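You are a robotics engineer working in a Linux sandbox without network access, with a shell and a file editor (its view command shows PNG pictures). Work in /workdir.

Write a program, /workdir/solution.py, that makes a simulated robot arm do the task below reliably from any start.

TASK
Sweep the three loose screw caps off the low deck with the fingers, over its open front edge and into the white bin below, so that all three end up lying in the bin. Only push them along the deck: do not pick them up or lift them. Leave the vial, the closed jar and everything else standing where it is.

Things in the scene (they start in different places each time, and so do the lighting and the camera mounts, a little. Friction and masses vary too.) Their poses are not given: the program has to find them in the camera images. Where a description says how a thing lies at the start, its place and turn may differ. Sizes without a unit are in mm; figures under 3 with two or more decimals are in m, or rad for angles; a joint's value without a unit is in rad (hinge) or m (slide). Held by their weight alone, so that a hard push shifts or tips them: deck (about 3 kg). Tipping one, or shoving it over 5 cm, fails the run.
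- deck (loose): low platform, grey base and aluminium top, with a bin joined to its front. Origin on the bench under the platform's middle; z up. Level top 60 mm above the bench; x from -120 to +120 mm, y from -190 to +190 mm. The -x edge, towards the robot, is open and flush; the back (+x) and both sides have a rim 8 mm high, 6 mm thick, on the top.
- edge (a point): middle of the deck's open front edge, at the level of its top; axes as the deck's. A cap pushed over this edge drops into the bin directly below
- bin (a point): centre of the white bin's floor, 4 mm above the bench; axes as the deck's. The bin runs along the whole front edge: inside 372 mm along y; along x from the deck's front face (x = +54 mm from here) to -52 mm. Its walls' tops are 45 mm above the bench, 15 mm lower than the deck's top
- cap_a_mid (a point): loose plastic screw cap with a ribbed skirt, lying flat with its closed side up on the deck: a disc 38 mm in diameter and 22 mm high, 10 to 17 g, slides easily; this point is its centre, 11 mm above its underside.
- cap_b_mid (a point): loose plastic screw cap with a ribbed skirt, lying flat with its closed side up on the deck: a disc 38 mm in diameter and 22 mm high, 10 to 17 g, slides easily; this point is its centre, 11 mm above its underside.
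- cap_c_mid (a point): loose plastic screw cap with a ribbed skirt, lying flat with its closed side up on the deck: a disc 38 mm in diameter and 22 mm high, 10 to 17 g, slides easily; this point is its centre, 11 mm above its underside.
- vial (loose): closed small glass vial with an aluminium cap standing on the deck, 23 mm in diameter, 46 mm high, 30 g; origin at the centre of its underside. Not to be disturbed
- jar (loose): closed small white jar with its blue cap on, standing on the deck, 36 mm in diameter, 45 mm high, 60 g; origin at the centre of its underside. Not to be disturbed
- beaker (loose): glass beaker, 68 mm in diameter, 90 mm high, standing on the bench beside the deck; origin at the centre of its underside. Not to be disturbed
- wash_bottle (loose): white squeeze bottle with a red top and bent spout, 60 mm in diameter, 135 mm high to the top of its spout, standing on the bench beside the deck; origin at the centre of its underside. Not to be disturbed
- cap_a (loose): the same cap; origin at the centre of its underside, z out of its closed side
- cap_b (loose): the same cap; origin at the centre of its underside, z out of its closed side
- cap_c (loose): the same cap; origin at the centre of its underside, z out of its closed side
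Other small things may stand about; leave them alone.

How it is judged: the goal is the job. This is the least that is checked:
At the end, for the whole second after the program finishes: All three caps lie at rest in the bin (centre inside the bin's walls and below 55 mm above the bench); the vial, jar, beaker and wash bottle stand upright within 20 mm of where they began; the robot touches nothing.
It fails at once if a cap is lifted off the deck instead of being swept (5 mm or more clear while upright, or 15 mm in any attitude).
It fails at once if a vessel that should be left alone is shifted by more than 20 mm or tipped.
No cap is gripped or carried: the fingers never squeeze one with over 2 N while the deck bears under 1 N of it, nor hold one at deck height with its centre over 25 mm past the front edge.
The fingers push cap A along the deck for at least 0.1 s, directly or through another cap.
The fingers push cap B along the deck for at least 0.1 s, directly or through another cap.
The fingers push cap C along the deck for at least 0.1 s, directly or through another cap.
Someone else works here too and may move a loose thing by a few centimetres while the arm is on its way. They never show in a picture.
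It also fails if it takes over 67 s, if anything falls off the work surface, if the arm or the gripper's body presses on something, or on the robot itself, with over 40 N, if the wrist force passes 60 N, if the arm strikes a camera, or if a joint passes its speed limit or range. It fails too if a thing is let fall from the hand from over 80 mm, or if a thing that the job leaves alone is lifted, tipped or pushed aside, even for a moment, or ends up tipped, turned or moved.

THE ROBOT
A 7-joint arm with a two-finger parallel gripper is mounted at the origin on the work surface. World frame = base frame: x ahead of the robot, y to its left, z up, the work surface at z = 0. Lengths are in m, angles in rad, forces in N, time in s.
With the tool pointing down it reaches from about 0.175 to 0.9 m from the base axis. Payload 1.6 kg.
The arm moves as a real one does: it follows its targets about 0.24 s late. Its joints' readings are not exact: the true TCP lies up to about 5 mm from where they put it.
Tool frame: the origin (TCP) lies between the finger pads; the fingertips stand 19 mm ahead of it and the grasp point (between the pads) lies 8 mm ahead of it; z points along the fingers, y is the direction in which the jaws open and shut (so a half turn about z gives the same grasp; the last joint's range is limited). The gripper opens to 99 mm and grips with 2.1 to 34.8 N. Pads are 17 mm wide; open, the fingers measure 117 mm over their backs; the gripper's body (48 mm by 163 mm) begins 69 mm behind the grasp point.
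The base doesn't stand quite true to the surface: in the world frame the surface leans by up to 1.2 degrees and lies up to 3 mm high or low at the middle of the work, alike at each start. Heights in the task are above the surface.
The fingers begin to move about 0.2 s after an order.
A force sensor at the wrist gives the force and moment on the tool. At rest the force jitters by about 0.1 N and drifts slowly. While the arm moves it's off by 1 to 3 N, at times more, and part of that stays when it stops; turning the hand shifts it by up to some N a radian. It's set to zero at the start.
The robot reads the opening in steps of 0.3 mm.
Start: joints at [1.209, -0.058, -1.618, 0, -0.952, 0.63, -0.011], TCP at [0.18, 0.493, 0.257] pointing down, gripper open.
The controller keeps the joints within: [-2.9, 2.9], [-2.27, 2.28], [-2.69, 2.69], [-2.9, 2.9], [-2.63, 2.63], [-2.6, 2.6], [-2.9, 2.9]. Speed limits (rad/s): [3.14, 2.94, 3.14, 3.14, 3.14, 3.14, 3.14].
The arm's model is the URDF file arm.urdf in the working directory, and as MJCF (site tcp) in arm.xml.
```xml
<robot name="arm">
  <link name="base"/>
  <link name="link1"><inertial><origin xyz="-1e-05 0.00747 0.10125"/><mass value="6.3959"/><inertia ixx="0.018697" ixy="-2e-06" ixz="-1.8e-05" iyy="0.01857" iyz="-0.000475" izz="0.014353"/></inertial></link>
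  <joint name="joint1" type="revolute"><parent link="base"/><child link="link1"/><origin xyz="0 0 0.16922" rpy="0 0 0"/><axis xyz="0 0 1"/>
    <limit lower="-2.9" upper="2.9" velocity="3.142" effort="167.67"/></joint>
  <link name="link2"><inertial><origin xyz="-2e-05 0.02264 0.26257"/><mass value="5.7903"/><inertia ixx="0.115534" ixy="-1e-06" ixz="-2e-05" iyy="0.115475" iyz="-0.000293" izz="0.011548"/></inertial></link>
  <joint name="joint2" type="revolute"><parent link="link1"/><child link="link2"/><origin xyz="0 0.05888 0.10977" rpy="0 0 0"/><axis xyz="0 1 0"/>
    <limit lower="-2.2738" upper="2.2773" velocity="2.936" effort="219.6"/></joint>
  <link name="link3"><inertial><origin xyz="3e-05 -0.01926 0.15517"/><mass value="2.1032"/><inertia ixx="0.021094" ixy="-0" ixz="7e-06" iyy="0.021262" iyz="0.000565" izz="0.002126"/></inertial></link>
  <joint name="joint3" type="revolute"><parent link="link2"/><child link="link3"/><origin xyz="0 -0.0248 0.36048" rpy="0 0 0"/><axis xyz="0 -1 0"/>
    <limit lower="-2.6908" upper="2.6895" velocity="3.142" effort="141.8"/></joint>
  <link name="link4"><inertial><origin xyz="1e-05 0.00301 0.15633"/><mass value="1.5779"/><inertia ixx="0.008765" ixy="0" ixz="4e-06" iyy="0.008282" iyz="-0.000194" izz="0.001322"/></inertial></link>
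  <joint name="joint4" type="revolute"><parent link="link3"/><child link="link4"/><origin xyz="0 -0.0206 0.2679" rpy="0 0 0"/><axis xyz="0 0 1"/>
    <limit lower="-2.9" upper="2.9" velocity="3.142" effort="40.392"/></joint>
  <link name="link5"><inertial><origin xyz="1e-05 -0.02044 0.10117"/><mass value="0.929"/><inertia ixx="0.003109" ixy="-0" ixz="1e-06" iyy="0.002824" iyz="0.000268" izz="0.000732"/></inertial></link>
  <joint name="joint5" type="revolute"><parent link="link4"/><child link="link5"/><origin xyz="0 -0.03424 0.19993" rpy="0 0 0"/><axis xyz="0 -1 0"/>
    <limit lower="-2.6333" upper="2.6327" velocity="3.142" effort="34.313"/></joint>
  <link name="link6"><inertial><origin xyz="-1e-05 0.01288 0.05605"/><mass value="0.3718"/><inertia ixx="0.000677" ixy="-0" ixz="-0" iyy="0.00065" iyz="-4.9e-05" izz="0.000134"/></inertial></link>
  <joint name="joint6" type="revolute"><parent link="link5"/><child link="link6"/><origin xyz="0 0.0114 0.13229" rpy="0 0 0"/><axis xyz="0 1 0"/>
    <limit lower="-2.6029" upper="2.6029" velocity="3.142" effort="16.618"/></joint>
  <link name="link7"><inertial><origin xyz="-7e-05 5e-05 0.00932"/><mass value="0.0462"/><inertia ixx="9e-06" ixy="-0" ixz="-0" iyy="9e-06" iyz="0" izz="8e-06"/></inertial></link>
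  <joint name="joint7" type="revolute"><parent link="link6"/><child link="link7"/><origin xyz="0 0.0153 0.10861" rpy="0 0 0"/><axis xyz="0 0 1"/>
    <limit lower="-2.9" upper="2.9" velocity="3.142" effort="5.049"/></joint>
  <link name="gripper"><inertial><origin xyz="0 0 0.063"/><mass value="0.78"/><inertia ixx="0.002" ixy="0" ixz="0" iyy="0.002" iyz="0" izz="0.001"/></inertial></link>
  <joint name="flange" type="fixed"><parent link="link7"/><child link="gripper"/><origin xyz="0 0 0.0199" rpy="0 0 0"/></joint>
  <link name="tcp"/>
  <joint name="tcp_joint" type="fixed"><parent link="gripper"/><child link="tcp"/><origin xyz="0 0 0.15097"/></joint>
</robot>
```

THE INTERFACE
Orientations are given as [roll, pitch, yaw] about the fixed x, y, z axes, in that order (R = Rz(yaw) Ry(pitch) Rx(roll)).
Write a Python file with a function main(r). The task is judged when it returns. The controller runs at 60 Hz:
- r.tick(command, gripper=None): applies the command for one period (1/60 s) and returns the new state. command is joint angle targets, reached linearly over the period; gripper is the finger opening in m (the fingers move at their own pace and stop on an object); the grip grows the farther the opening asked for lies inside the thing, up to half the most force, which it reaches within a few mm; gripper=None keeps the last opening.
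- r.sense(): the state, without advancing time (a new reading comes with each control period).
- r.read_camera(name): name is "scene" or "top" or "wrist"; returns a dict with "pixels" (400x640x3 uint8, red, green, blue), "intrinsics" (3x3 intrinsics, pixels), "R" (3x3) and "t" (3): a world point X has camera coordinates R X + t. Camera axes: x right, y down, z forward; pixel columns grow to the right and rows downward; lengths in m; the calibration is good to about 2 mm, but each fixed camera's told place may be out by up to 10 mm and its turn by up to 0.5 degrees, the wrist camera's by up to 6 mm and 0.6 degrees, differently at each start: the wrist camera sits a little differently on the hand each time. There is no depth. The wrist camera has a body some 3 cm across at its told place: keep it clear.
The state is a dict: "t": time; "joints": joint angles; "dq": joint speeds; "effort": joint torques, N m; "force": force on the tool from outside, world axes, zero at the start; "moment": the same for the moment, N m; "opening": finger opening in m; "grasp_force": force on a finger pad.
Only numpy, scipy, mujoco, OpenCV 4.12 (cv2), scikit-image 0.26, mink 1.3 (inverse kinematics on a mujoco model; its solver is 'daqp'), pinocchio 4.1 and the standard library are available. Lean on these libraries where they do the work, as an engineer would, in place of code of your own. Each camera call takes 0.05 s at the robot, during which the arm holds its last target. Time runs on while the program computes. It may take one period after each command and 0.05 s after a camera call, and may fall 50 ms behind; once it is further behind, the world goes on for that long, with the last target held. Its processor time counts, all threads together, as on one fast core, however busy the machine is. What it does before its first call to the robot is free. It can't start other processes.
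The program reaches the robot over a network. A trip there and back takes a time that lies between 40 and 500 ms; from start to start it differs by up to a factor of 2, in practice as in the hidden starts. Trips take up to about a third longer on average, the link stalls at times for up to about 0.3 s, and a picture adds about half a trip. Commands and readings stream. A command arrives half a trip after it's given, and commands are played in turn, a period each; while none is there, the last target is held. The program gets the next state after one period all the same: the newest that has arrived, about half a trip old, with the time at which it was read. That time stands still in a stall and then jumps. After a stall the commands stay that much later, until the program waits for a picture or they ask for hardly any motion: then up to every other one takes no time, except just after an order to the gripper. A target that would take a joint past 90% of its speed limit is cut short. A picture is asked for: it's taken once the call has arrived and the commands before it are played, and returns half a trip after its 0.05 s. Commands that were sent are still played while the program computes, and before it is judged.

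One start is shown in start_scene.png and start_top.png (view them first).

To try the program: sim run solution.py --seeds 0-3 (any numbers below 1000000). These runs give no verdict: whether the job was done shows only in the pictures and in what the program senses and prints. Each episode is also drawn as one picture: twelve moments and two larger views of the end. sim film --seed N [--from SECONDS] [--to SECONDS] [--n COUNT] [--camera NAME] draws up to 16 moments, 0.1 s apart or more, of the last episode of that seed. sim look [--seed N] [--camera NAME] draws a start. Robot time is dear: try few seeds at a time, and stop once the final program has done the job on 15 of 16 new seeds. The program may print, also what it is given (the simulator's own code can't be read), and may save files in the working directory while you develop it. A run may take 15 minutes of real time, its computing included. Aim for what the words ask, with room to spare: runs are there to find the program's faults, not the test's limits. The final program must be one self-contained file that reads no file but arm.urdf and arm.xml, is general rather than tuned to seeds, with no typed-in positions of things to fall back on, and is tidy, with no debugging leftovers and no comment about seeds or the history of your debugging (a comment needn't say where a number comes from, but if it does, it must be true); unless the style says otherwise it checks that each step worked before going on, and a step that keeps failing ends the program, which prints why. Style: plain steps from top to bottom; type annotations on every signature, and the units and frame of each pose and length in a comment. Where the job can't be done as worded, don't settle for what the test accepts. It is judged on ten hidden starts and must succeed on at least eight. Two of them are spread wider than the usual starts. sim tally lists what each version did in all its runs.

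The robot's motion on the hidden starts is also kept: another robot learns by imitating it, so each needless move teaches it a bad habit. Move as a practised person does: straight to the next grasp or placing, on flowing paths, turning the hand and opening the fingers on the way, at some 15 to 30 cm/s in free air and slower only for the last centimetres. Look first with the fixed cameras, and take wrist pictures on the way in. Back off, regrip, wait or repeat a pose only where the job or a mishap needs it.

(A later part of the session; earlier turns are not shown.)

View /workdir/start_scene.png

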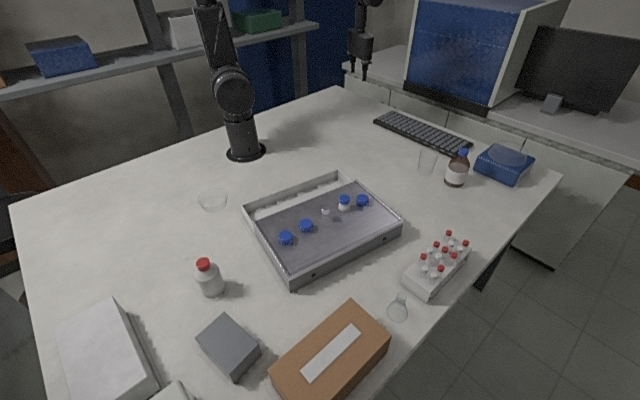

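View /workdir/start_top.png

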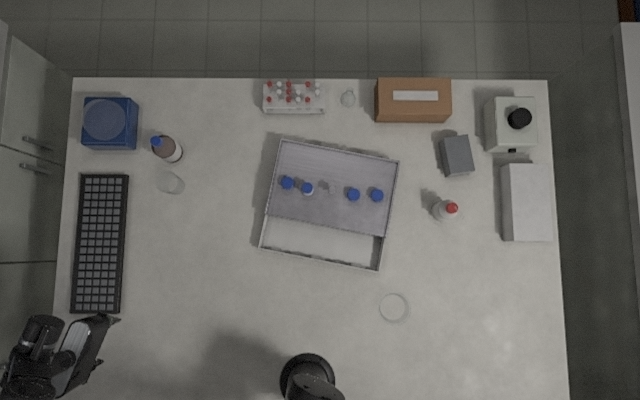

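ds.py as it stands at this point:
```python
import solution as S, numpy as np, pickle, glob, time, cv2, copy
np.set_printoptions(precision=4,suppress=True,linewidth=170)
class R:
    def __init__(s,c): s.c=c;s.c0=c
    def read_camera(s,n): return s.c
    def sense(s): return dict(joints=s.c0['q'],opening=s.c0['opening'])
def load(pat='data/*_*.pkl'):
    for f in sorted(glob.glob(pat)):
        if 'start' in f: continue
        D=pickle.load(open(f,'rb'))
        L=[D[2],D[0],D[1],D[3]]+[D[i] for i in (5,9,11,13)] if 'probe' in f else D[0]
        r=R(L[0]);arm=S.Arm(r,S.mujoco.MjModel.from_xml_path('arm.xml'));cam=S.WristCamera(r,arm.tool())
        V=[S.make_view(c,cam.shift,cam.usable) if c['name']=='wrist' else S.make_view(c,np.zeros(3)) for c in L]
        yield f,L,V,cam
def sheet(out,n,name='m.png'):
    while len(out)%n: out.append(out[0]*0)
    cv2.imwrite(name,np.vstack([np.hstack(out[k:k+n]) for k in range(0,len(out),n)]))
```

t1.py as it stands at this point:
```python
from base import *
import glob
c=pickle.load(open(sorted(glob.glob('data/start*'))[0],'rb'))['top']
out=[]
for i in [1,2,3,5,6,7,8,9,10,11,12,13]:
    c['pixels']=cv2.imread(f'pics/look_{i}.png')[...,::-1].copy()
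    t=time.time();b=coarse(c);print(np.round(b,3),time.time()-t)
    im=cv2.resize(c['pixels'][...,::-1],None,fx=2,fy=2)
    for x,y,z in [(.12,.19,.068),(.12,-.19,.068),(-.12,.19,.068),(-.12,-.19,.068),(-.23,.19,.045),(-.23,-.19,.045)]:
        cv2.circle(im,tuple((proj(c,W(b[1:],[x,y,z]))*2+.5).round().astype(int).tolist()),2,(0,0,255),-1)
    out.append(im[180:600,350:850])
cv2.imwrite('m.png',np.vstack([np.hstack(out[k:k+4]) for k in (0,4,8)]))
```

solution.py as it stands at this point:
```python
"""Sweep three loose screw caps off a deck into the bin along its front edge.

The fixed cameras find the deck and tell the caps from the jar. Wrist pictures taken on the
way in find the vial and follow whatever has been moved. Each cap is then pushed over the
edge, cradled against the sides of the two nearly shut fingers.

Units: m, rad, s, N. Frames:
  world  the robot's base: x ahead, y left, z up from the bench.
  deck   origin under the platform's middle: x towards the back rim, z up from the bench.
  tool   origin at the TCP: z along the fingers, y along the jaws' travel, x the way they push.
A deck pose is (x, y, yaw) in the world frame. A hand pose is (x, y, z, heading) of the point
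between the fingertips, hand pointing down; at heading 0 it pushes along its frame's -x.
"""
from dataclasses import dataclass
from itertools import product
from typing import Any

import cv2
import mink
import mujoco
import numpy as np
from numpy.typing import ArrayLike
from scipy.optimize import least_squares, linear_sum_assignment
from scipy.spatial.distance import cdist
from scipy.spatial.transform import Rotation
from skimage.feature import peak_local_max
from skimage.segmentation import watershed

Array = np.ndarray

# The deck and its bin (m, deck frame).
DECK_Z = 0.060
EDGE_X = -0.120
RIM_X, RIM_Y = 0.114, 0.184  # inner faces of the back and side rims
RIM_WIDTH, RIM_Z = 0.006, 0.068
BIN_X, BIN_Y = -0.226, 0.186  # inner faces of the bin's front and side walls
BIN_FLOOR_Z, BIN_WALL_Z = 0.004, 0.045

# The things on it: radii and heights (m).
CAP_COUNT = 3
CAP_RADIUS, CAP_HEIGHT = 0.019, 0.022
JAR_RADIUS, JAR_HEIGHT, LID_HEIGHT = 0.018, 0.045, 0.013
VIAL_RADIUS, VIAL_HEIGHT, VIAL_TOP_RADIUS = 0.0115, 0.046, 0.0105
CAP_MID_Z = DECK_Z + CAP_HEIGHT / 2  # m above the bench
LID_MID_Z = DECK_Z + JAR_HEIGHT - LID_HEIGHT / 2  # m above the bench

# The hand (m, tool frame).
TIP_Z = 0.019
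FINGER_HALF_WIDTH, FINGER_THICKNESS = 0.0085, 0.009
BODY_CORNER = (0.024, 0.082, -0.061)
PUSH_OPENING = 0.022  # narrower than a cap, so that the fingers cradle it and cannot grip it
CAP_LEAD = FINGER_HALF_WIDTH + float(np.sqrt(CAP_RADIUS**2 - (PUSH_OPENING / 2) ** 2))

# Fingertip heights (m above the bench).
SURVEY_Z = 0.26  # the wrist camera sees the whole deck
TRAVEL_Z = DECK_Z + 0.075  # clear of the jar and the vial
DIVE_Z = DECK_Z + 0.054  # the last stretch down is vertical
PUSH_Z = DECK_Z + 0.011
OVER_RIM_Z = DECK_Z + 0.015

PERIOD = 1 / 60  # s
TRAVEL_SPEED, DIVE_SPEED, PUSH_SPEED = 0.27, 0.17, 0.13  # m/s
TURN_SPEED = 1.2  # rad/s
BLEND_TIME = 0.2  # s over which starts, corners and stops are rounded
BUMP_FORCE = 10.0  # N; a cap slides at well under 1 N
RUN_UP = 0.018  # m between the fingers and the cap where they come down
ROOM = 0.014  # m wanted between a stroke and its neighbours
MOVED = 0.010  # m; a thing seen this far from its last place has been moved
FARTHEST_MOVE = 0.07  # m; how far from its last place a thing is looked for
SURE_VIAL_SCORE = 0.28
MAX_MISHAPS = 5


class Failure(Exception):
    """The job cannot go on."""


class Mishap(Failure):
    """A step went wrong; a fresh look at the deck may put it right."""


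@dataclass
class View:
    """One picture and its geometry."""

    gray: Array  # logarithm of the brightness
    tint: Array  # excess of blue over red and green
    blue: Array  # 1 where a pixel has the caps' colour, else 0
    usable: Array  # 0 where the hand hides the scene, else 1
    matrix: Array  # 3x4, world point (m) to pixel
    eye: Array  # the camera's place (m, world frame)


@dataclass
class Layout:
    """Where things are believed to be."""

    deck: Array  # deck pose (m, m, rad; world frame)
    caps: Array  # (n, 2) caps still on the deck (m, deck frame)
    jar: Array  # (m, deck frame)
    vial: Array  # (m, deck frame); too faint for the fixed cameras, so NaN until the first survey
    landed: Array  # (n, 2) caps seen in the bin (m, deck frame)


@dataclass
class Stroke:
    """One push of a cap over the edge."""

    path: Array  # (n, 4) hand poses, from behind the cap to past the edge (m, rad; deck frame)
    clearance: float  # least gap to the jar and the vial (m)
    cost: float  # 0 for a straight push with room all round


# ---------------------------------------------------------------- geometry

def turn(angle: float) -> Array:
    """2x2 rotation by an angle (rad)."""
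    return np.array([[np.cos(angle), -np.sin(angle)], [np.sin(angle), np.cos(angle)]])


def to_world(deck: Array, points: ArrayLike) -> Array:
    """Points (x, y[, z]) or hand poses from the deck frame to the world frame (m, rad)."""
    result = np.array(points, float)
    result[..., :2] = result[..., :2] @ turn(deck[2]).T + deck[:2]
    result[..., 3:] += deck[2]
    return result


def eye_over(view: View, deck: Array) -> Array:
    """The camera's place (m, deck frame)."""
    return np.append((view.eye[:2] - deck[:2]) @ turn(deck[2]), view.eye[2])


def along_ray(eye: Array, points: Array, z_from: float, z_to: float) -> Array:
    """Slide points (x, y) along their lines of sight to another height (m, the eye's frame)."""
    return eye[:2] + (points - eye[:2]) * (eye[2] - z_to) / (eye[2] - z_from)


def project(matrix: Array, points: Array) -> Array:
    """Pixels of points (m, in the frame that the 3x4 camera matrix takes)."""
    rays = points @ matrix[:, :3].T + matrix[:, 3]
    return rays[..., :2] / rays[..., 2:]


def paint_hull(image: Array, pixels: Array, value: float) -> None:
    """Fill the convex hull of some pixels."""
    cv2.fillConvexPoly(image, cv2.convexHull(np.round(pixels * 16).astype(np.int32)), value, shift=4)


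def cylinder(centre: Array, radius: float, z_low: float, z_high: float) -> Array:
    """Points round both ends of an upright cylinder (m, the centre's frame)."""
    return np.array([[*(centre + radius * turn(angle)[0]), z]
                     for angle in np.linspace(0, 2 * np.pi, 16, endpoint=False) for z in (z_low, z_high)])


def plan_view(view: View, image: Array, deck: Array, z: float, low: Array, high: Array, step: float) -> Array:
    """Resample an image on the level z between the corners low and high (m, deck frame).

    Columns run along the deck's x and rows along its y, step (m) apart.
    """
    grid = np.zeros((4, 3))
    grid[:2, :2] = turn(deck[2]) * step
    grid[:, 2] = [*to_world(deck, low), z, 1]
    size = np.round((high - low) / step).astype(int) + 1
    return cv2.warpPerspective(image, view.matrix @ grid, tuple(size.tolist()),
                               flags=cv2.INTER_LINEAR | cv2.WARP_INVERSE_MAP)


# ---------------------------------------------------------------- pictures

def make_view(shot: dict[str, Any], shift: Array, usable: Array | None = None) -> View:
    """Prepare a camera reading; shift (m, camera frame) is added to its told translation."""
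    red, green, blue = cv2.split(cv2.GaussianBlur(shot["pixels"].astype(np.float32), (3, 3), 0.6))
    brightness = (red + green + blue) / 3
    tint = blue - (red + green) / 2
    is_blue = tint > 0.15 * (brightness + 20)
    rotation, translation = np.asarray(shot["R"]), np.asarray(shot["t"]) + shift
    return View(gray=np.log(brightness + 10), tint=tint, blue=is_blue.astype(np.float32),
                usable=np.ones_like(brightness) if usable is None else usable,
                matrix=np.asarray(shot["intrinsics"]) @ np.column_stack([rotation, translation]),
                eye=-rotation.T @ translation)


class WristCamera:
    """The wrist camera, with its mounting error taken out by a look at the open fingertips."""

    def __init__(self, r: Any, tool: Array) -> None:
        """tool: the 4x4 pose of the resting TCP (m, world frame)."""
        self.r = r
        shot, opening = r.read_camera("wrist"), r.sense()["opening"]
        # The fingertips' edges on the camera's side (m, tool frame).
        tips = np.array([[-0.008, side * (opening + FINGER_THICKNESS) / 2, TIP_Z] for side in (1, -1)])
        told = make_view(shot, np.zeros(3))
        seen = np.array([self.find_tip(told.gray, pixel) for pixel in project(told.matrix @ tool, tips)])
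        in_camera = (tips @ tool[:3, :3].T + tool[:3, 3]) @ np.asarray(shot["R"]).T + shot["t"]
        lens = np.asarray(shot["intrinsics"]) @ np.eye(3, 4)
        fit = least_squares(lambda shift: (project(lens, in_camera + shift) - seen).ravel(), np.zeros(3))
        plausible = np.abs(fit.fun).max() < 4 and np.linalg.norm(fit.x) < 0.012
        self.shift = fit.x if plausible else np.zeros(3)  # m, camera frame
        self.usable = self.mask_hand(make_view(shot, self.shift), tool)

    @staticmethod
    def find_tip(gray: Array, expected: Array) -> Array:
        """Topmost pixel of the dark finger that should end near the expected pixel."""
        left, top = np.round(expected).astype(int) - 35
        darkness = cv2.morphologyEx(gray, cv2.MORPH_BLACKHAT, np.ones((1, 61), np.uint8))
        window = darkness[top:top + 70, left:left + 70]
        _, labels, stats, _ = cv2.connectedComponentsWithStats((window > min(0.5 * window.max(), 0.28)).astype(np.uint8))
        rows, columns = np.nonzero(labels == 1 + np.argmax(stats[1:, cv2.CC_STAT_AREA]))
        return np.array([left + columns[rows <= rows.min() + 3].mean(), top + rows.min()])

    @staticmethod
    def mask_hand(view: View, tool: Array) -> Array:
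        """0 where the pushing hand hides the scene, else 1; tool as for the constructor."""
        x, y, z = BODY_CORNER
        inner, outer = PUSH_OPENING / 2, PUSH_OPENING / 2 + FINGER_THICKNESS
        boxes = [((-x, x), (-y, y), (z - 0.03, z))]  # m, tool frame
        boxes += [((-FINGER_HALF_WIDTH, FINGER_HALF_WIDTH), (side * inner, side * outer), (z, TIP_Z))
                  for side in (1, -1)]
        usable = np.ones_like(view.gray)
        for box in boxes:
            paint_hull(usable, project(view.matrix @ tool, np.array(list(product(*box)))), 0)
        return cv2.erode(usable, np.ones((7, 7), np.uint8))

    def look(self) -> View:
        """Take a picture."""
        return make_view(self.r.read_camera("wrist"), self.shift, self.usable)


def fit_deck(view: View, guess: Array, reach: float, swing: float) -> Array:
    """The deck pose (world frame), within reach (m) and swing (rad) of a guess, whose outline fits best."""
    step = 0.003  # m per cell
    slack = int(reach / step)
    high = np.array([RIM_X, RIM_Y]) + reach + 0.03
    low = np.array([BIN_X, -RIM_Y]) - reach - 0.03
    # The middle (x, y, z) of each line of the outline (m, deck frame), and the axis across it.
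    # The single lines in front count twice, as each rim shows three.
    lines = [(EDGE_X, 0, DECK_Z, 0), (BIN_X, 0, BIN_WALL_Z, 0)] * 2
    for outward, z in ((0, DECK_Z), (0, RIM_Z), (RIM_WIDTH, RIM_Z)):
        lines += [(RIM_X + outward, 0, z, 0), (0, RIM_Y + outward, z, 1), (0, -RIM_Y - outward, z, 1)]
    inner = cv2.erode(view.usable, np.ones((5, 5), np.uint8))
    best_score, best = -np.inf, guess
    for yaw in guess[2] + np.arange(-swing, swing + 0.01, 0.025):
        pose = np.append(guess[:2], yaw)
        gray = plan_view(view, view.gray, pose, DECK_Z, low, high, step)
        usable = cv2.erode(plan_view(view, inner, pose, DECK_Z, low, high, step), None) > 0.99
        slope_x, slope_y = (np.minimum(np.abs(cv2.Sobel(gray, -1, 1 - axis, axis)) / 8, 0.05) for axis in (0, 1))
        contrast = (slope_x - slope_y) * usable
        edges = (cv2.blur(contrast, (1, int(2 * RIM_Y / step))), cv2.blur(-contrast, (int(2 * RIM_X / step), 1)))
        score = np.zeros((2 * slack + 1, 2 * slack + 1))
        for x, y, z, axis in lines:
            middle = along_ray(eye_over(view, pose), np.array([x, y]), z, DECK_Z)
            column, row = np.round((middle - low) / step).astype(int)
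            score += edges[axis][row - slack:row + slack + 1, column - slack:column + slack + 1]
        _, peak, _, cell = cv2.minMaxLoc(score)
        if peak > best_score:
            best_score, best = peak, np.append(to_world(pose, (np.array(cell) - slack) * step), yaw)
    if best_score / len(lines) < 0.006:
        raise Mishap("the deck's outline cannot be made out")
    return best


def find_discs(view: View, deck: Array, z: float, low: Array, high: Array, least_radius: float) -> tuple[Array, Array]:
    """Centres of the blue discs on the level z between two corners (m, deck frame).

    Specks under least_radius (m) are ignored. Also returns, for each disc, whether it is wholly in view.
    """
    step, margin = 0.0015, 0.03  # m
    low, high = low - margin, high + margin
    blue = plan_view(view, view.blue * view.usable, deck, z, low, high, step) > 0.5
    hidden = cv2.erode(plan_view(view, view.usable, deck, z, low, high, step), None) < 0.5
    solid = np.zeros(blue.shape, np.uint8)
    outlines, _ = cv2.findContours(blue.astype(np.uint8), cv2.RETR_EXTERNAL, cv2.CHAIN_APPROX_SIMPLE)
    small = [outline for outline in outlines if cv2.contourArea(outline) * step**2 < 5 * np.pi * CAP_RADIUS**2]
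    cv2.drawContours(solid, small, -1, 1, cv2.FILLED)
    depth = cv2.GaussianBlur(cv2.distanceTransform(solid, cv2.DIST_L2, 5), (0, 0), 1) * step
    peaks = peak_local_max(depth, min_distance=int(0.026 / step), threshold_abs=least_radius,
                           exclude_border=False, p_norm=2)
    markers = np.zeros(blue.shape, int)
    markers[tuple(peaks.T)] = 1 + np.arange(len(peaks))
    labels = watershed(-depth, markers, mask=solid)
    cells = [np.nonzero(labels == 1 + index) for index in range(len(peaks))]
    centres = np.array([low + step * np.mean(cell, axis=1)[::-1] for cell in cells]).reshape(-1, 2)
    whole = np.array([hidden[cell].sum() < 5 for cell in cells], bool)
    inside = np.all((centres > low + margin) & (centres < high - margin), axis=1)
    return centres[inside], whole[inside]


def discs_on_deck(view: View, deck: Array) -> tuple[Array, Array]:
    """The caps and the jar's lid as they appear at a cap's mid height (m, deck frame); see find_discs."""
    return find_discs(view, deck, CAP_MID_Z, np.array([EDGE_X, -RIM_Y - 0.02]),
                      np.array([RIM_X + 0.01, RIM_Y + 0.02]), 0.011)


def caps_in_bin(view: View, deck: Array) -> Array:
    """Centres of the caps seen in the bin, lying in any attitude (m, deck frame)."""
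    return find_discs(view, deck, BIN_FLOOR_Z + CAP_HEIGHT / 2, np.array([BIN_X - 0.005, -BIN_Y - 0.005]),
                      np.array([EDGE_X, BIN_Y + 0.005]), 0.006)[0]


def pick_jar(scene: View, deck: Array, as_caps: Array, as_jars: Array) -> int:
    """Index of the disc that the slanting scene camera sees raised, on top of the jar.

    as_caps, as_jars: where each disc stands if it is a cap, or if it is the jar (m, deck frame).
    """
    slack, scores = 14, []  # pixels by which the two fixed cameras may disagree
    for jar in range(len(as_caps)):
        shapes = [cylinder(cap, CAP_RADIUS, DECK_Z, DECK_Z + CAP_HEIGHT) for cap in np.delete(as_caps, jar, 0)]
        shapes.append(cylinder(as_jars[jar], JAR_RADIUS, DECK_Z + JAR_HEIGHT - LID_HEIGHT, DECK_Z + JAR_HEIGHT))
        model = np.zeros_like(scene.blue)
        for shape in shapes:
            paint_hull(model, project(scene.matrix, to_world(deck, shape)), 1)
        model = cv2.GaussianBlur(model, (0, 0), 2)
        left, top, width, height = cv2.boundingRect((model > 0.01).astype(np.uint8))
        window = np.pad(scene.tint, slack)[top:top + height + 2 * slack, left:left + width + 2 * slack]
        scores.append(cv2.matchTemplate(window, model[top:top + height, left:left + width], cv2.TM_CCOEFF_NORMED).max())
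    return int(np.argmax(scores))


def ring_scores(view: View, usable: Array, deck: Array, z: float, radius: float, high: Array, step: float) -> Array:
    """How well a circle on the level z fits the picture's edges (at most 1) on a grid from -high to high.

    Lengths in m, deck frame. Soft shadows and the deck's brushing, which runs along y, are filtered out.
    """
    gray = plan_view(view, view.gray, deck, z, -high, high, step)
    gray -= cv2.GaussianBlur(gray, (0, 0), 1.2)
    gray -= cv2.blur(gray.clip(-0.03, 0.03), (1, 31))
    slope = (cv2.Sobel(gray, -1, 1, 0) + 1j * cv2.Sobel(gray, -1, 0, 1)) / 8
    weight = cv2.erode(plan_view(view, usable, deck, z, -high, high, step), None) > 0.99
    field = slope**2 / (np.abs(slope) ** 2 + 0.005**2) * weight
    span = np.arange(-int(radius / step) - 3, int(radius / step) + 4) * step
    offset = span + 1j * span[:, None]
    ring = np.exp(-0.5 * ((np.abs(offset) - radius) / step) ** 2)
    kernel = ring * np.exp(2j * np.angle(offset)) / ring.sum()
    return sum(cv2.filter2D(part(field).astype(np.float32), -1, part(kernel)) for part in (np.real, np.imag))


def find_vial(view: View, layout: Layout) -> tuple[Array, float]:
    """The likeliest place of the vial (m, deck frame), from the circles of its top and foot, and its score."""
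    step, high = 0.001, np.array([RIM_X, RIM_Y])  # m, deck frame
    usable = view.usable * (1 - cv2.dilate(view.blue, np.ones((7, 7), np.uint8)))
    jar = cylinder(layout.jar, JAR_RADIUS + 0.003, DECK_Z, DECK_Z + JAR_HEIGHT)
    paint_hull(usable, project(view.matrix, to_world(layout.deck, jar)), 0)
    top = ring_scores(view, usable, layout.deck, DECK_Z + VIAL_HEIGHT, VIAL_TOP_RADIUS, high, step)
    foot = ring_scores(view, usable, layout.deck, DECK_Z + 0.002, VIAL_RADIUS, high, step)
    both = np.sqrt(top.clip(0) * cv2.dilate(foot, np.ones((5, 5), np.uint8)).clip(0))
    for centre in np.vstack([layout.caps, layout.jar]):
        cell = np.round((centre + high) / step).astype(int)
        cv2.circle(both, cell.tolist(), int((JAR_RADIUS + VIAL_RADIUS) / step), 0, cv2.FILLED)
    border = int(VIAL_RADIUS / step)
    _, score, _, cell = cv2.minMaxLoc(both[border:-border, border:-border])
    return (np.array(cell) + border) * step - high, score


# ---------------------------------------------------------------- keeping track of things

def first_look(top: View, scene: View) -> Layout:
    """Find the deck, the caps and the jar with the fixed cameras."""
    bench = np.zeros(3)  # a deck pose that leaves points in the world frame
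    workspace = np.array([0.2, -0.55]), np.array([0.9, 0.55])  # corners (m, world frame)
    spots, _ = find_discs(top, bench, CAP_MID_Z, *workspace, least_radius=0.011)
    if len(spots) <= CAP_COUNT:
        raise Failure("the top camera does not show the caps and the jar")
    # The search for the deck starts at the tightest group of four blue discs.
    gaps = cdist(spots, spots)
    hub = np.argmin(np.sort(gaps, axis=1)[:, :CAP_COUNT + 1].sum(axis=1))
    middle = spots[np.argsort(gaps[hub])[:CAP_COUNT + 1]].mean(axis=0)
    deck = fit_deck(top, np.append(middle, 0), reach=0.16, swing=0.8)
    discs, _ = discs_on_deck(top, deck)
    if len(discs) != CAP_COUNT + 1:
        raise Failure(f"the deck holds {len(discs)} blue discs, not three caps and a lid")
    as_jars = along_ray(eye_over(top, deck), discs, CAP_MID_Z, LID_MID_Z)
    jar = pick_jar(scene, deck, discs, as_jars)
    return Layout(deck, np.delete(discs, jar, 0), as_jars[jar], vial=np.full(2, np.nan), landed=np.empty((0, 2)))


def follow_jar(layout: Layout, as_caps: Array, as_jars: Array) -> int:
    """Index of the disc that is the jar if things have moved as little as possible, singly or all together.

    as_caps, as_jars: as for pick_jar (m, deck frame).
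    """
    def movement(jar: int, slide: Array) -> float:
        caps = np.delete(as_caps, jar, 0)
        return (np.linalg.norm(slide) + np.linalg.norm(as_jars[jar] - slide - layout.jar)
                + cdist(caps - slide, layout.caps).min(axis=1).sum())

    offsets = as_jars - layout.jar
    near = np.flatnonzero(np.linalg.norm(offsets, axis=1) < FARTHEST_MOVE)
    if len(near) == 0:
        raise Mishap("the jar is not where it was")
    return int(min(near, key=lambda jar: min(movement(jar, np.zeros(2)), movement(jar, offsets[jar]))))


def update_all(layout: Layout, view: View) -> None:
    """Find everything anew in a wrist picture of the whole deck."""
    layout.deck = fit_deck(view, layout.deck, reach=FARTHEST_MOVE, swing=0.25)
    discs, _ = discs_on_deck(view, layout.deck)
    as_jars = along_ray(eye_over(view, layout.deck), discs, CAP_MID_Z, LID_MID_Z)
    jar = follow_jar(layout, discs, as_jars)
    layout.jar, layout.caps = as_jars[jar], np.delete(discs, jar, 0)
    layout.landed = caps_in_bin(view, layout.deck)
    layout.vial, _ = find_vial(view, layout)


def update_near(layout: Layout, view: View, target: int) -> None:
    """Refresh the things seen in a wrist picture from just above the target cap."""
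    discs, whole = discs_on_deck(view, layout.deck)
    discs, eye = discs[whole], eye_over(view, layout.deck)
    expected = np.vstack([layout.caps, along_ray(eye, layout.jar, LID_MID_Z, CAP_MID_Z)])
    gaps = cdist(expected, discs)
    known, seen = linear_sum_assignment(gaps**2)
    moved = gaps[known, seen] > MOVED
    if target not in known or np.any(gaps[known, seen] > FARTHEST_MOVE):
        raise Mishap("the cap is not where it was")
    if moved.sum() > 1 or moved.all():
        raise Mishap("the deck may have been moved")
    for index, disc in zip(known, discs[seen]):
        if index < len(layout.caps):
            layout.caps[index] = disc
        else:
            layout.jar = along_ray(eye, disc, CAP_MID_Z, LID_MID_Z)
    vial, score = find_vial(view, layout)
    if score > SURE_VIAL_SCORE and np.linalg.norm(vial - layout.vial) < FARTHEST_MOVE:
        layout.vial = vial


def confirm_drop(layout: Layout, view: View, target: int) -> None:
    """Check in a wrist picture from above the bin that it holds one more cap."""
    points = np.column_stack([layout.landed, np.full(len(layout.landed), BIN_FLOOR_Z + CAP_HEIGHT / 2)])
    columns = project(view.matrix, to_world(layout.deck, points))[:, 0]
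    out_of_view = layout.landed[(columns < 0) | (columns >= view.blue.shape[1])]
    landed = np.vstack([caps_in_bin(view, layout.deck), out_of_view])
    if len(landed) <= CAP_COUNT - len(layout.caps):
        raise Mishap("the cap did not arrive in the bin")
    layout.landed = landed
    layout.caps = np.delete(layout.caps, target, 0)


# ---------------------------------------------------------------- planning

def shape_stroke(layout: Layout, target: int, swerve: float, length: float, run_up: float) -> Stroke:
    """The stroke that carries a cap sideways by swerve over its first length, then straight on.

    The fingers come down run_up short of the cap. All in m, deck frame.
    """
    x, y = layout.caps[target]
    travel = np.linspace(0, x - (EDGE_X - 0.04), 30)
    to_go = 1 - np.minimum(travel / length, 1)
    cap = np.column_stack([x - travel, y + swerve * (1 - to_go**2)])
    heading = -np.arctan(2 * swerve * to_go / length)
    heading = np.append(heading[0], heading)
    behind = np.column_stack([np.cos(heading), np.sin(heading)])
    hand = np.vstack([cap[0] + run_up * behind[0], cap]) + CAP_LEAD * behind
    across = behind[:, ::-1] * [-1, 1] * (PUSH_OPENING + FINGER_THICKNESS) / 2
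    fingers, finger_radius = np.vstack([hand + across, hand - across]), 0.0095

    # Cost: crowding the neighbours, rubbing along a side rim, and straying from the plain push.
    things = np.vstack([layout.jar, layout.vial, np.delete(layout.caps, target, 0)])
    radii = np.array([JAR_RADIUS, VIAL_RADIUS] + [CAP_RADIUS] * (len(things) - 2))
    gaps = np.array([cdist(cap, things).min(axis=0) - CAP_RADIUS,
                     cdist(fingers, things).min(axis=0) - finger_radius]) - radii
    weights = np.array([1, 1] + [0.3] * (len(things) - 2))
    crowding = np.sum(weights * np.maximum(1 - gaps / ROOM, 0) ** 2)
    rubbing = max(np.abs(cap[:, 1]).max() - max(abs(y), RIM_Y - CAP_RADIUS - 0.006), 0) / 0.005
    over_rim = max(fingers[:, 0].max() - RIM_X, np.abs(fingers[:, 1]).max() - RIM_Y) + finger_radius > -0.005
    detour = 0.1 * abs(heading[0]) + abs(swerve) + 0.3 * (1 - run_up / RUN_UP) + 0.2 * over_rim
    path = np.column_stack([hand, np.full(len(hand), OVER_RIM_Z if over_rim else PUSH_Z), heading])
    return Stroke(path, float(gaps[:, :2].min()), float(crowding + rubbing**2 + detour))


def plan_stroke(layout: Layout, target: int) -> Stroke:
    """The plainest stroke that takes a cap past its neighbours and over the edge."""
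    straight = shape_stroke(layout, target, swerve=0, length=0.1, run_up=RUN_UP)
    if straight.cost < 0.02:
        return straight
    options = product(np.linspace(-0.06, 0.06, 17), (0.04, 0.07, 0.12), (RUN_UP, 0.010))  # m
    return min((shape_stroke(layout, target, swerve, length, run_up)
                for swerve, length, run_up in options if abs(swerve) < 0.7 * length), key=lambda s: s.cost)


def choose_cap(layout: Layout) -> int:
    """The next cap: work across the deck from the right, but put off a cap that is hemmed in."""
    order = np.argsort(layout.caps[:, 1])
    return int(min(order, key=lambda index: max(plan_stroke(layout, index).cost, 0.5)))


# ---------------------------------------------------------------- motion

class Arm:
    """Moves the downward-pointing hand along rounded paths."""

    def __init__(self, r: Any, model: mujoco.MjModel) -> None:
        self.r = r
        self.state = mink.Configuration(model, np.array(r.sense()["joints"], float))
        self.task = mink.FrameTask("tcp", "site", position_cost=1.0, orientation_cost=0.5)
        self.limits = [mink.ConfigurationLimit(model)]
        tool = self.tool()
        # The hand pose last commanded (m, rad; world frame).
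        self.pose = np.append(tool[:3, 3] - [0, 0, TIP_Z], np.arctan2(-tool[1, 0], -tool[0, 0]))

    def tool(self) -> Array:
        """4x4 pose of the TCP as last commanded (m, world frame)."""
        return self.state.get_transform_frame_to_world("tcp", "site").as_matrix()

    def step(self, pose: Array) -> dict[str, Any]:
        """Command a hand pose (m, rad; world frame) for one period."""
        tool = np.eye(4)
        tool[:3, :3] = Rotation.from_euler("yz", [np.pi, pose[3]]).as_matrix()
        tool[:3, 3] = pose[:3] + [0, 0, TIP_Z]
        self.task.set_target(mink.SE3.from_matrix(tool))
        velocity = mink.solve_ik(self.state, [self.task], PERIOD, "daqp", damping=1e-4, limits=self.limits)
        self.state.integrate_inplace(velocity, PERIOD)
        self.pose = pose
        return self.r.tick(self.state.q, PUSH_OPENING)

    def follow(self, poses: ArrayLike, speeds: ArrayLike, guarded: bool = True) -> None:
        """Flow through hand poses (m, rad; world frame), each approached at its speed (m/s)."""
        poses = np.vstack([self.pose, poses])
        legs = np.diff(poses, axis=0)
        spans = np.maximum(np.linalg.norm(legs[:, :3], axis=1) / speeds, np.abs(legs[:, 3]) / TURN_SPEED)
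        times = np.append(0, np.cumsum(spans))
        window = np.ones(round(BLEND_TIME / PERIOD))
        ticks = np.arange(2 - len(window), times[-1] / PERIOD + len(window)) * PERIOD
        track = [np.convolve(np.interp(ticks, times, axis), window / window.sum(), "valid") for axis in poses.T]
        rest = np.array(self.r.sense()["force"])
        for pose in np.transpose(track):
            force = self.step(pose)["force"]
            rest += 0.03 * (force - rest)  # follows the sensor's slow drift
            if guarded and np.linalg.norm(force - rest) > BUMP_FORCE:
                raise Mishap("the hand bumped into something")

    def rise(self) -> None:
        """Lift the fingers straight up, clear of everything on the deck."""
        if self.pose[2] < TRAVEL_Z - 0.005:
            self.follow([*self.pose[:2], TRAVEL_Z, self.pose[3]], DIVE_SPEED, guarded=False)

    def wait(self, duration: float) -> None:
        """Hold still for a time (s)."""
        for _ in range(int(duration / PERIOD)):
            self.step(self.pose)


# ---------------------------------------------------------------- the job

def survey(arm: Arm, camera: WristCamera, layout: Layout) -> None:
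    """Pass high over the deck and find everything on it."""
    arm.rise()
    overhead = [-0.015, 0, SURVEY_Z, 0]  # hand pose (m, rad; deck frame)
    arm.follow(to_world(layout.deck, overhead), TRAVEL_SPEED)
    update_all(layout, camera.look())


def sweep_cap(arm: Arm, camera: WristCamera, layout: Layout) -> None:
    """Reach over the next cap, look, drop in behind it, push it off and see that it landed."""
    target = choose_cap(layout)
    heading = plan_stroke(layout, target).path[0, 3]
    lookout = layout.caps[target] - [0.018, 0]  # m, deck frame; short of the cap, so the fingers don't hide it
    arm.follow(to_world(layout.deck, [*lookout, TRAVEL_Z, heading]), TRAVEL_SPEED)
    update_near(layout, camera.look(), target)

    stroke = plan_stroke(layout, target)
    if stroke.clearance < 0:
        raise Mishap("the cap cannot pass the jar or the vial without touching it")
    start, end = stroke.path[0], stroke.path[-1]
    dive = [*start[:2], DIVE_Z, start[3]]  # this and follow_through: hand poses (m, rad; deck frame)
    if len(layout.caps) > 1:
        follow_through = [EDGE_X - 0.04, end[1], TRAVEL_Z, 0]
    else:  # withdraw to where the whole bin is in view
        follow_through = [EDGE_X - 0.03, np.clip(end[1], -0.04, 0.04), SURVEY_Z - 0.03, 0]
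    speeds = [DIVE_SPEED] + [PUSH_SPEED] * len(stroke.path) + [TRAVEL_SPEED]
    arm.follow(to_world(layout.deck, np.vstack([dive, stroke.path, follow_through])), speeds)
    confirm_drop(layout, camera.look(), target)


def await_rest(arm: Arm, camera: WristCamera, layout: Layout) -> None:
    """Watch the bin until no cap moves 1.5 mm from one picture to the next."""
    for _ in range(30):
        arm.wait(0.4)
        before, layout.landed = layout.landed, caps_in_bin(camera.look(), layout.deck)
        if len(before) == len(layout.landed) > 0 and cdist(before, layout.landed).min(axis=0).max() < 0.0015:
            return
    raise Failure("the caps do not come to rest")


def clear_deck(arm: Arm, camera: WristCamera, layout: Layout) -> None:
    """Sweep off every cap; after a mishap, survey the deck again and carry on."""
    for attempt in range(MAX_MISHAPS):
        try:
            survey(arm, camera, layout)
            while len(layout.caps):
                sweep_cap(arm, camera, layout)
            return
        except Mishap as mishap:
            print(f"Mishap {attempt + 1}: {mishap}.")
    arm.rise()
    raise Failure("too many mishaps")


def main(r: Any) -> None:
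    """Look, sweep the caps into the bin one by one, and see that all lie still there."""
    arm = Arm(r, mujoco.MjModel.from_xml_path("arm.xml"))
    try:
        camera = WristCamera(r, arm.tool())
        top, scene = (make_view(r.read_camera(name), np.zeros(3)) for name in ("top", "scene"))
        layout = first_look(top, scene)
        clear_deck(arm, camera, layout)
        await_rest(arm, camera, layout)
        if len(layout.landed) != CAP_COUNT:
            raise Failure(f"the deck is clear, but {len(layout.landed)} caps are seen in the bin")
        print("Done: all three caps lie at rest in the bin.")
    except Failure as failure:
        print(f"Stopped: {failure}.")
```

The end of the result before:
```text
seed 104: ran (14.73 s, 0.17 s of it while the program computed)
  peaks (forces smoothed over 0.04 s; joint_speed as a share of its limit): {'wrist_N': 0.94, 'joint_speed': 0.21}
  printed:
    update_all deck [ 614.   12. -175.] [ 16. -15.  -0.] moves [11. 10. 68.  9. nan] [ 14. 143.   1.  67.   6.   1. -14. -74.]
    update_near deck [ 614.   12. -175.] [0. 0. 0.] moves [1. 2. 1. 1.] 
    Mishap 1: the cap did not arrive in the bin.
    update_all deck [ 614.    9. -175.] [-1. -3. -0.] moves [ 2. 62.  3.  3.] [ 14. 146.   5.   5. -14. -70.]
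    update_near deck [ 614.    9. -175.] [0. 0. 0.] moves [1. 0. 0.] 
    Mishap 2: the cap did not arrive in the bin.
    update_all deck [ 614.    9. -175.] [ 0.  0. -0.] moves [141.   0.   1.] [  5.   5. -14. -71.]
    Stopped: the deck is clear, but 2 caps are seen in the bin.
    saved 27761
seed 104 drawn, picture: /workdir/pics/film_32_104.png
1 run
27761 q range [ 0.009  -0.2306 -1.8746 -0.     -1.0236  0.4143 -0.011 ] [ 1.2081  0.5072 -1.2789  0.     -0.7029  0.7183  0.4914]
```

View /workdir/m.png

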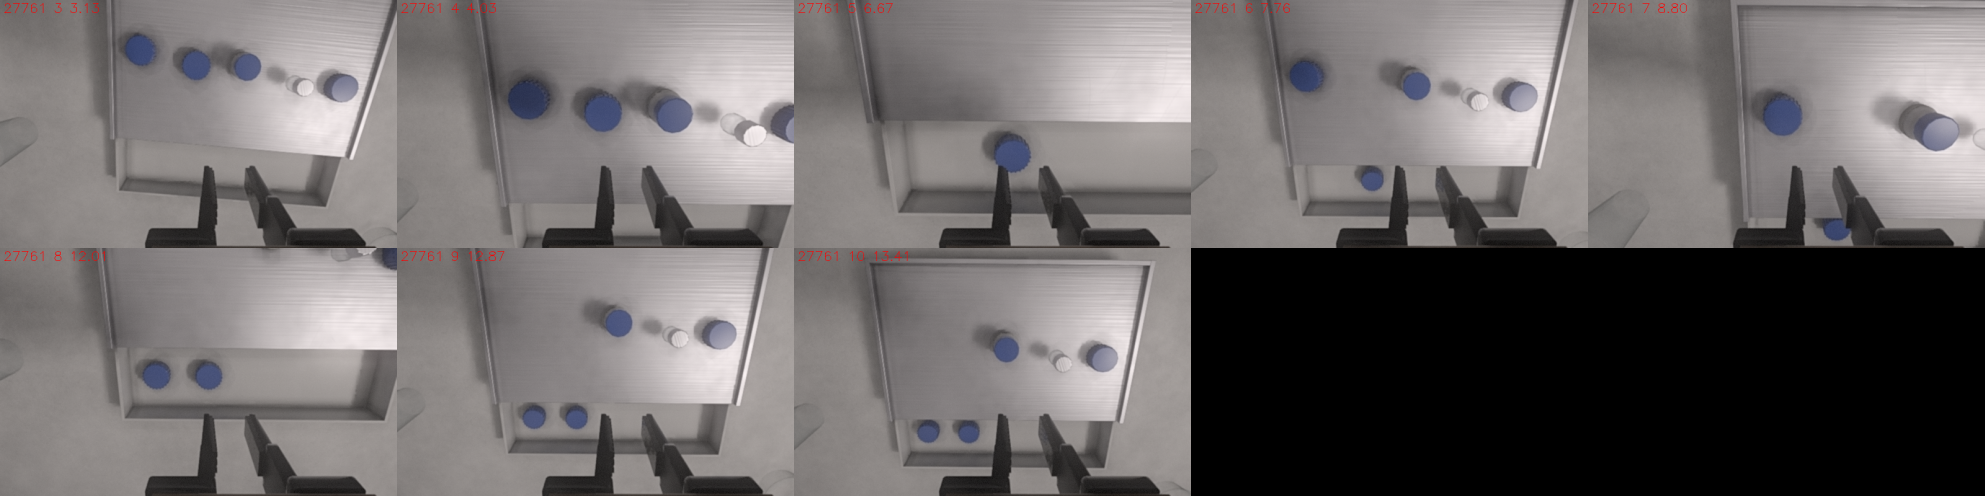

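```bash
cd /workdir; cat > t11.py <<'E'
from ds import *
f,L,V,cam=next(load('data/run_27761.pkl'))
out=[]
for k in (3,7,10):
    out+=[L[k]['pixels'][...,::-1],np.dstack([(V[k].tint*3+60).clip(0,255).astype(np.uint8)]*3)]
print(L[10]['pixels'][178,470:530:3],V[10].tint[178,440:560:3].round())
print(V[7].tint[210,500:620:3].round())
sheet(out,2)
for f,L,V,cam in load('data/run*'):
    print(f,[ (round(float(np.median(v.tint))),round(float(np.percentile(v.tint[(cv2.dilate(v.blue,np.ones((61,61)))==0)&(v.usable>0)],99.9)))) for v in V[3:]])
E
python t11.py
```

View /workdir/m.png

```text
[[113 109 113]
 [ 83  81  90]
 [ 88  87 100]
 [ 86  86 104]
 [118 119 142]
 [126 127 150]
 [129 130 152]
 [132 132 153]
 [134 134 155]
 [140 140 159]
 [143 142 160]
 [147 146 164]
 [151 150 166]
 [157 155 170]
 [161 159 173]
 [164 161 175]
 [166 163 177]
 [161 157 166]
 [226 220 222]
 [226 218 219]] [-2. -3. -2. -3. -3. -3. -2. -2. -1. -0.  2.  8. 12. 18. 23. 23. 23. 21. 21. 19. 18. 17. 16. 14. 13. 13. 12.  7. -1. -3. -3. -3. -3. -2. -1. -2. -3. -4. -4. -5.]
[-2. -2. -2. -2. -1. -1. -1.  0.  5. 12. 16. 15. 16. 19. 24. 23. 22. 20. 20. 19. 18. 17. 16. 15. 15. 15. 15. 14. 14. 14. 14. 14. 14.  5. -1. -2. -2. -2. -2. -3.]
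data/run_27761.pkl [(-3, 0), (-3, 0), (-3, 1), (-3, 19), (-3, -1), (-4, 0), (-3, 1), (-3, 0)]
data/run_32179.pkl [(-5, -1), (-3, 2), (-7, -1), (-2, 1), (-3, 3), (-3, 0), (-6, 0), (-7, 0), (-7, 0)]
data/run_34188.pkl [(-3, 1), (-1, 1), (-4, 1), (-1, 2), (-2, 0), (-1, 2), (-4, 1), (-4, 1)]
data/run_43283.pkl [(-5, 0), (-3, 0), (-4, 0), (-3, 0), (-4, 0), (-3, 0), (-4, 0), (-3, 0), (-5, 1), (-4, 0), (-4, 0), (-4, 2), (-4, 0), (-7, -1), (-8, 0)]
data/run_43334.pkl [(-6, -2), (-4, -1), (-5, -2), (-5, 0), (-5, -1), (-5, -2), (-9, -2), (-9, -1)]
data/run_44872.pkl [(-6, -2), (-5, -2), (-6, -2), (-5, -1), (-5, 0), (-5, -2), (-6, -2), (-7, -2)]
data/run_48286.pkl [(-4, 0), (-3, 0), (-4, 0), (-2, 0), (-3, 2), (-3, 0), (-5, 3), (-5, 0)]
data/run_57687.pkl [(-5, 0), (-2, 0), (-3, 0), (-2, 0), (-3, 0), (-3, -1), (-6, -1), (-6, 0)]
data/run_65235.pkl [(-4, 0), (-3, 0), (-4, 1), (-3, 0), (-4, 2), (-3, 0), (-4, 1), (-5, 0)]
data/run_67313.pkl [(-6, -1), (-4, -1), (-7, -1), (-4, -1), (-7, -1), (-4, -1), (-8, -1), (-9, -1)]
data/run_74712.pkl [(-5, -2), (-3, -1), (-5, 1), (-3, -1), (-4, 3), (-4, -2), (-5, -2), (-5, 0)]
data/run_90510.pkl [(-7, -4), (-6, 7), (-6, 0), (-6, 14), (-6, 0), (-7, -3), (-8, -3), (-8, -3), (-8, -3)]
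```

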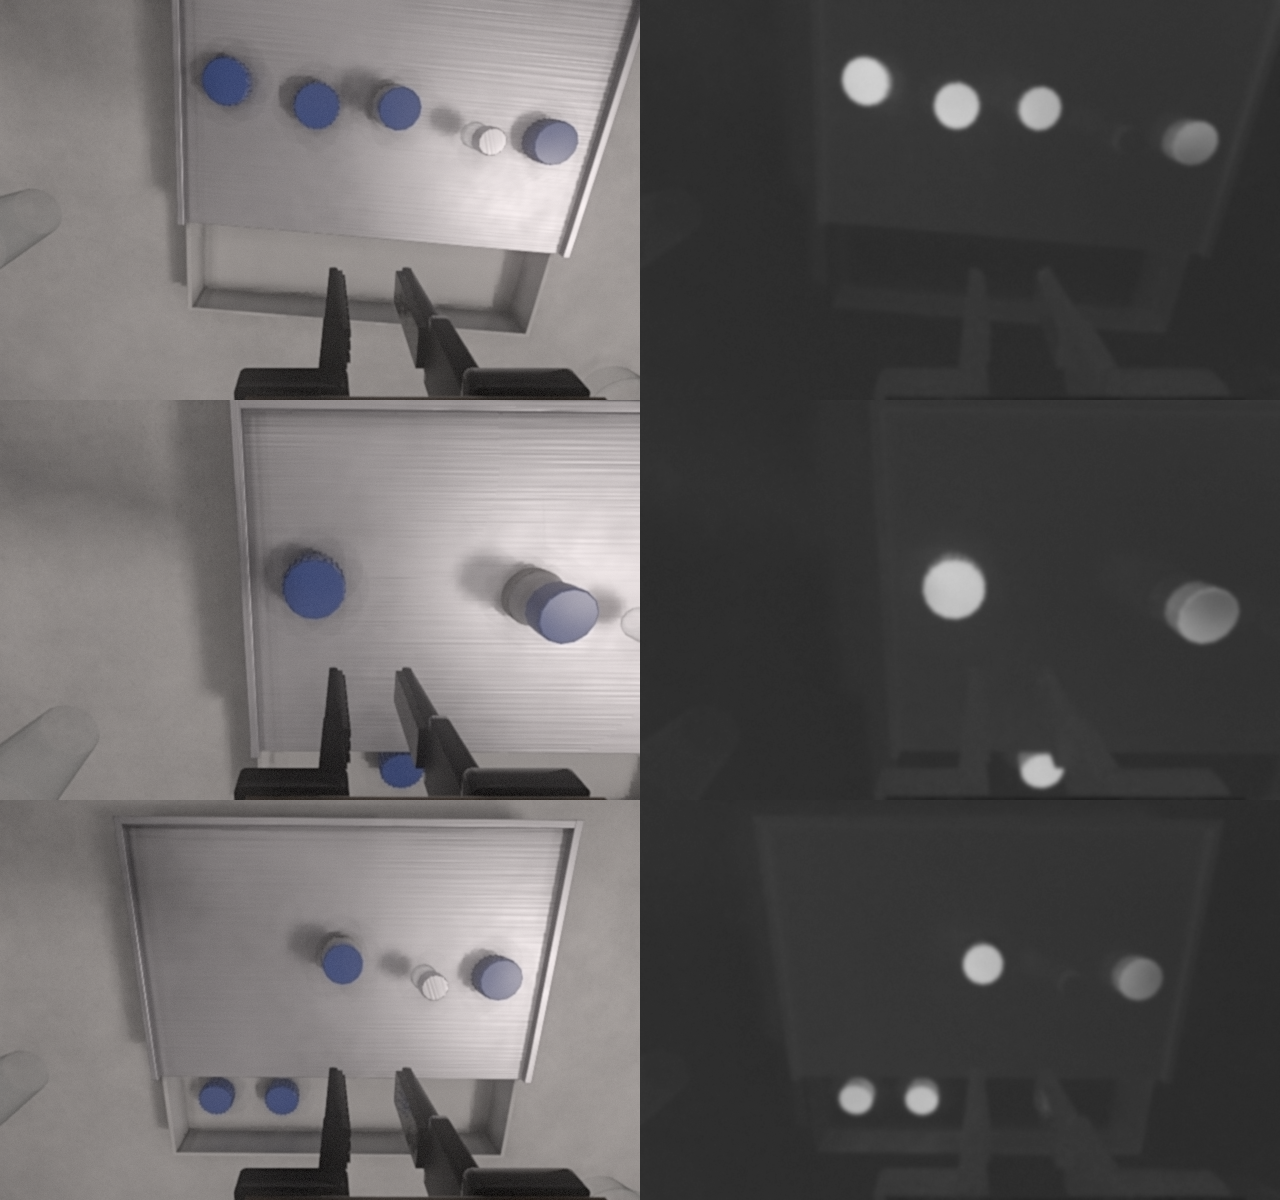

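```bash
cd /workdir; cp solution.py old.py; python - <<'E'
exec(open('ed.py').read())
rep('''    tint: Array  # excess of blue over red and green
    blue: Array  # 1 where a pixel has the caps' colour, else 0
''','''    tint: Array  # excess of blue over red and green, less the light's own colour cast
''')
rep('''    is_blue = tint > 0.15 * (brightness + 20)
''','''    tint -= brightness * np.median(tint[::4, ::4] / (brightness[::4, ::4] + 1))
''')
rep(" blue=is_blue.astype(np.float32),","")
rep("np.zeros_like(scene.blue)","np.zeros_like(scene.tint)")
rep("view.blue.shape[1]","view.gray.shape[1]")
rep('''    blue = plan_view(view, view.blue * view.usable, deck, z, low, high, step) > 0.5
    hidden = cv2.erode(plan_view(view, view.usable, deck, z, low, high, step), None) < 0.5
''','''    usable = plan_view(view, view.usable, deck, z, low, high, step) > 0.5
    hidden = cv2.erode(usable.astype(np.uint8), None) == 0
    # Glare pales a cap, so its tint is judged against its surroundings and its own strongest part.
    tint = cv2.morphologyEx(plan_view(view, view.tint, deck, z, low, high, step), cv2.MORPH_TOPHAT,
                            np.ones((45, 45), np.uint8))
    blue = usable & (tint > np.maximum(LEAST_TINT, 0.3 * cv2.dilate(tint, np.ones((13, 13), np.uint8))))
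''')
rep("SURE_VIAL_SCORE = 0.28","LEAST_TINT = 8.0  # of 255\nSURE_VIAL_SCORE = 0.28")
rep('''    usable = view.usable * (1 - cv2.dilate(view.blue, np.ones((7, 7), np.uint8)))
    jar = cylinder(layout.jar, JAR_RADIUS + 0.003, DECK_Z, DECK_Z + JAR_HEIGHT)
    paint_hull(usable, project(view.matrix, to_world(layout.deck, jar)), 0)
''','''    usable = view.usable.copy()
    for centre, height in [(layout.jar, JAR_HEIGHT)] + [(cap, CAP_HEIGHT) for cap in layout.caps]:
        shape = cylinder(centre, CAP_RADIUS + 0.003, DECK_Z, DECK_Z + height)
        paint_hull(usable, project(view.matrix, to_world(layout.deck, shape)), 0)
''')
rep('''        _, labels, stats, _ = cv2.connectedComponentsWithStats((window > min(0.5 * window.max(), 0.28)).astype(np.uint8))
''','''        dark = window > min(0.5 * window.max(), 0.28)
        _, labels, stats, _ = cv2.connectedComponentsWithStats(dark.astype(np.uint8))
''')
rep("    if len(landed) <= CAP_COUNT - len(layout.caps):","    if len(landed) <= len(layout.landed):")
rep("        return (np.linalg.norm(slide) + np.linalg.norm(as_jars[jar] - slide - layout.jar)\n                + cdist(caps - slide, layout.caps).min(axis=1).sum())",
    "        return (np.linalg.norm(slide) + np.linalg.norm(as_jars[jar] - slide - layout.jar)\n                + cdist(caps - slide, layout.caps).min(axis=1, initial=FARTHEST_MOVE).sum())")
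rep('''def survey(arm: Arm, camera: WristCamera, layout: Layout) -> None:
    """Pass high over the deck and find everything on it."""
    arm.rise()
    overhead = [-0.015, 0, SURVEY_Z, 0]  # hand pose (m, rad; deck frame)
    arm.follow(to_world(layout.deck, overhead), TRAVEL_SPEED)
''','''def survey(arm: Arm, camera: WristCamera, layout: Layout, spot: tuple[float, float]) -> None:
    """Pass high over a spot (m, deck frame) and find everything on the deck."""
    arm.rise()
    arm.follow(to_world(layout.deck, [*spot, SURVEY_Z, 0]), TRAVEL_SPEED)
''')
rep("MAX_MISHAPS = 5","# One spot (m, deck frame) per try: what glare or the fingers hide from one shows from the next.\nSURVEY_SPOTS = ((-0.015, 0.0), (-0.055, -0.04), (-0.045, 0.02), (-0.02, -0.05), (-0.06, 0.0))")
rep('''    for attempt in range(MAX_MISHAPS):
        try:
            survey(arm, camera, layout)
            while len(layout.caps):
                sweep_cap(arm, camera, layout)
            return
        except Mishap as mishap:
            print(f"Mishap {attempt + 1}: {mishap}.")
''','''    for spot in SURVEY_SPOTS:
        try:
            survey(arm, camera, layout, spot)
            while len(layout.caps):
                sweep_cap(arm, camera, layout)
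            if len(layout.landed) < CAP_COUNT:
                raise Mishap(f"no cap is seen on the deck, but only {len(layout.landed)} in the bin")
            return
        except Mishap as mishap:
            print(f"Mishap: {mishap}.")
''')
rep('''            raise Failure(f"the deck is clear, but {len(layout.landed)} caps are seen in the bin")''','''            raise Failure(f"{len(layout.landed)} caps are seen in the bin at the last look")''')
save()
E
cat > t12.py <<'E'
from ds import *
import old
for f,L,V,cam in load():
    t=time.time();lay=S.first_look(V[1],V[2]);t=time.time()-t
    O=[old.make_view(c,cam.shift,cam.usable) if c['name']=='wrist' else old.make_view(c,np.zeros(3)) for c in L]
    lo=old.first_look(O[1],O[2]);j=np.linalg.norm(S.to_world(lay.deck,lay.jar)-S.to_world(lo.deck,lo.jar))
    S.update_all(lay,V[3]);old.update_all(lo,O[3]);print(f,f'{t:.2f} jar {j*1e3:.0f} vial {np.linalg.norm(lay.vial-lo.vial)*1e3:.0f} {S.find_vial(V[3],lay)[1]:.2f}',end=' | ')
    for v,o in zip(V[3:],O[3:]):
        a,w=S.discs_on_deck(v,lay.deck);b,wb=old.discs_on_deck(o,lay.deck);n,m=len(S.caps_in_bin(v,lay.deck)),len(old.caps_in_bin(o,lay.deck))
        d=S.cdist(b[wb],a).min(1).max()*1e3 if wb.any() and len(a) else 0
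        print(f'{len(a)}{"" if len(a)==len(b) else "!"+str(len(b))},{n}{"" if n==m else "!"+str(m)}({d:.0f})',end=' ')
    print()
c=L[1]
for i in [1,2,3,5,6,7,8,9,10,11,12,13]:
    c['pixels']=cv2.imread(f'pics/look_{i}.png')[...,::-1].copy();v=S.make_view(c,np.zeros(3))
    print(len(S.find_discs(v,np.zeros(3),S.CAP_MID_Z,np.array([.2,-.55]),np.array([.9,.55]),.011)[0]),S.first_look(v,V[2]).deck)
E
python t12.py
```

```text
Traceback (most recent call last):
  File "/workdir/t12.py", line 4, in <module>
    t=time.time();lay=S.first_look(V[1],V[2]);t=time.time()-t
                      ~~~~~~~~~~~~^^^^^^^^^^^
  File "/workdir/solution.py", line 378, in first_look
    raise Failure(f"the deck holds {len(discs)} blue discs, not three caps and a lid")
solution.Failure: the deck holds 2 blue discs, not three caps and a lid
```

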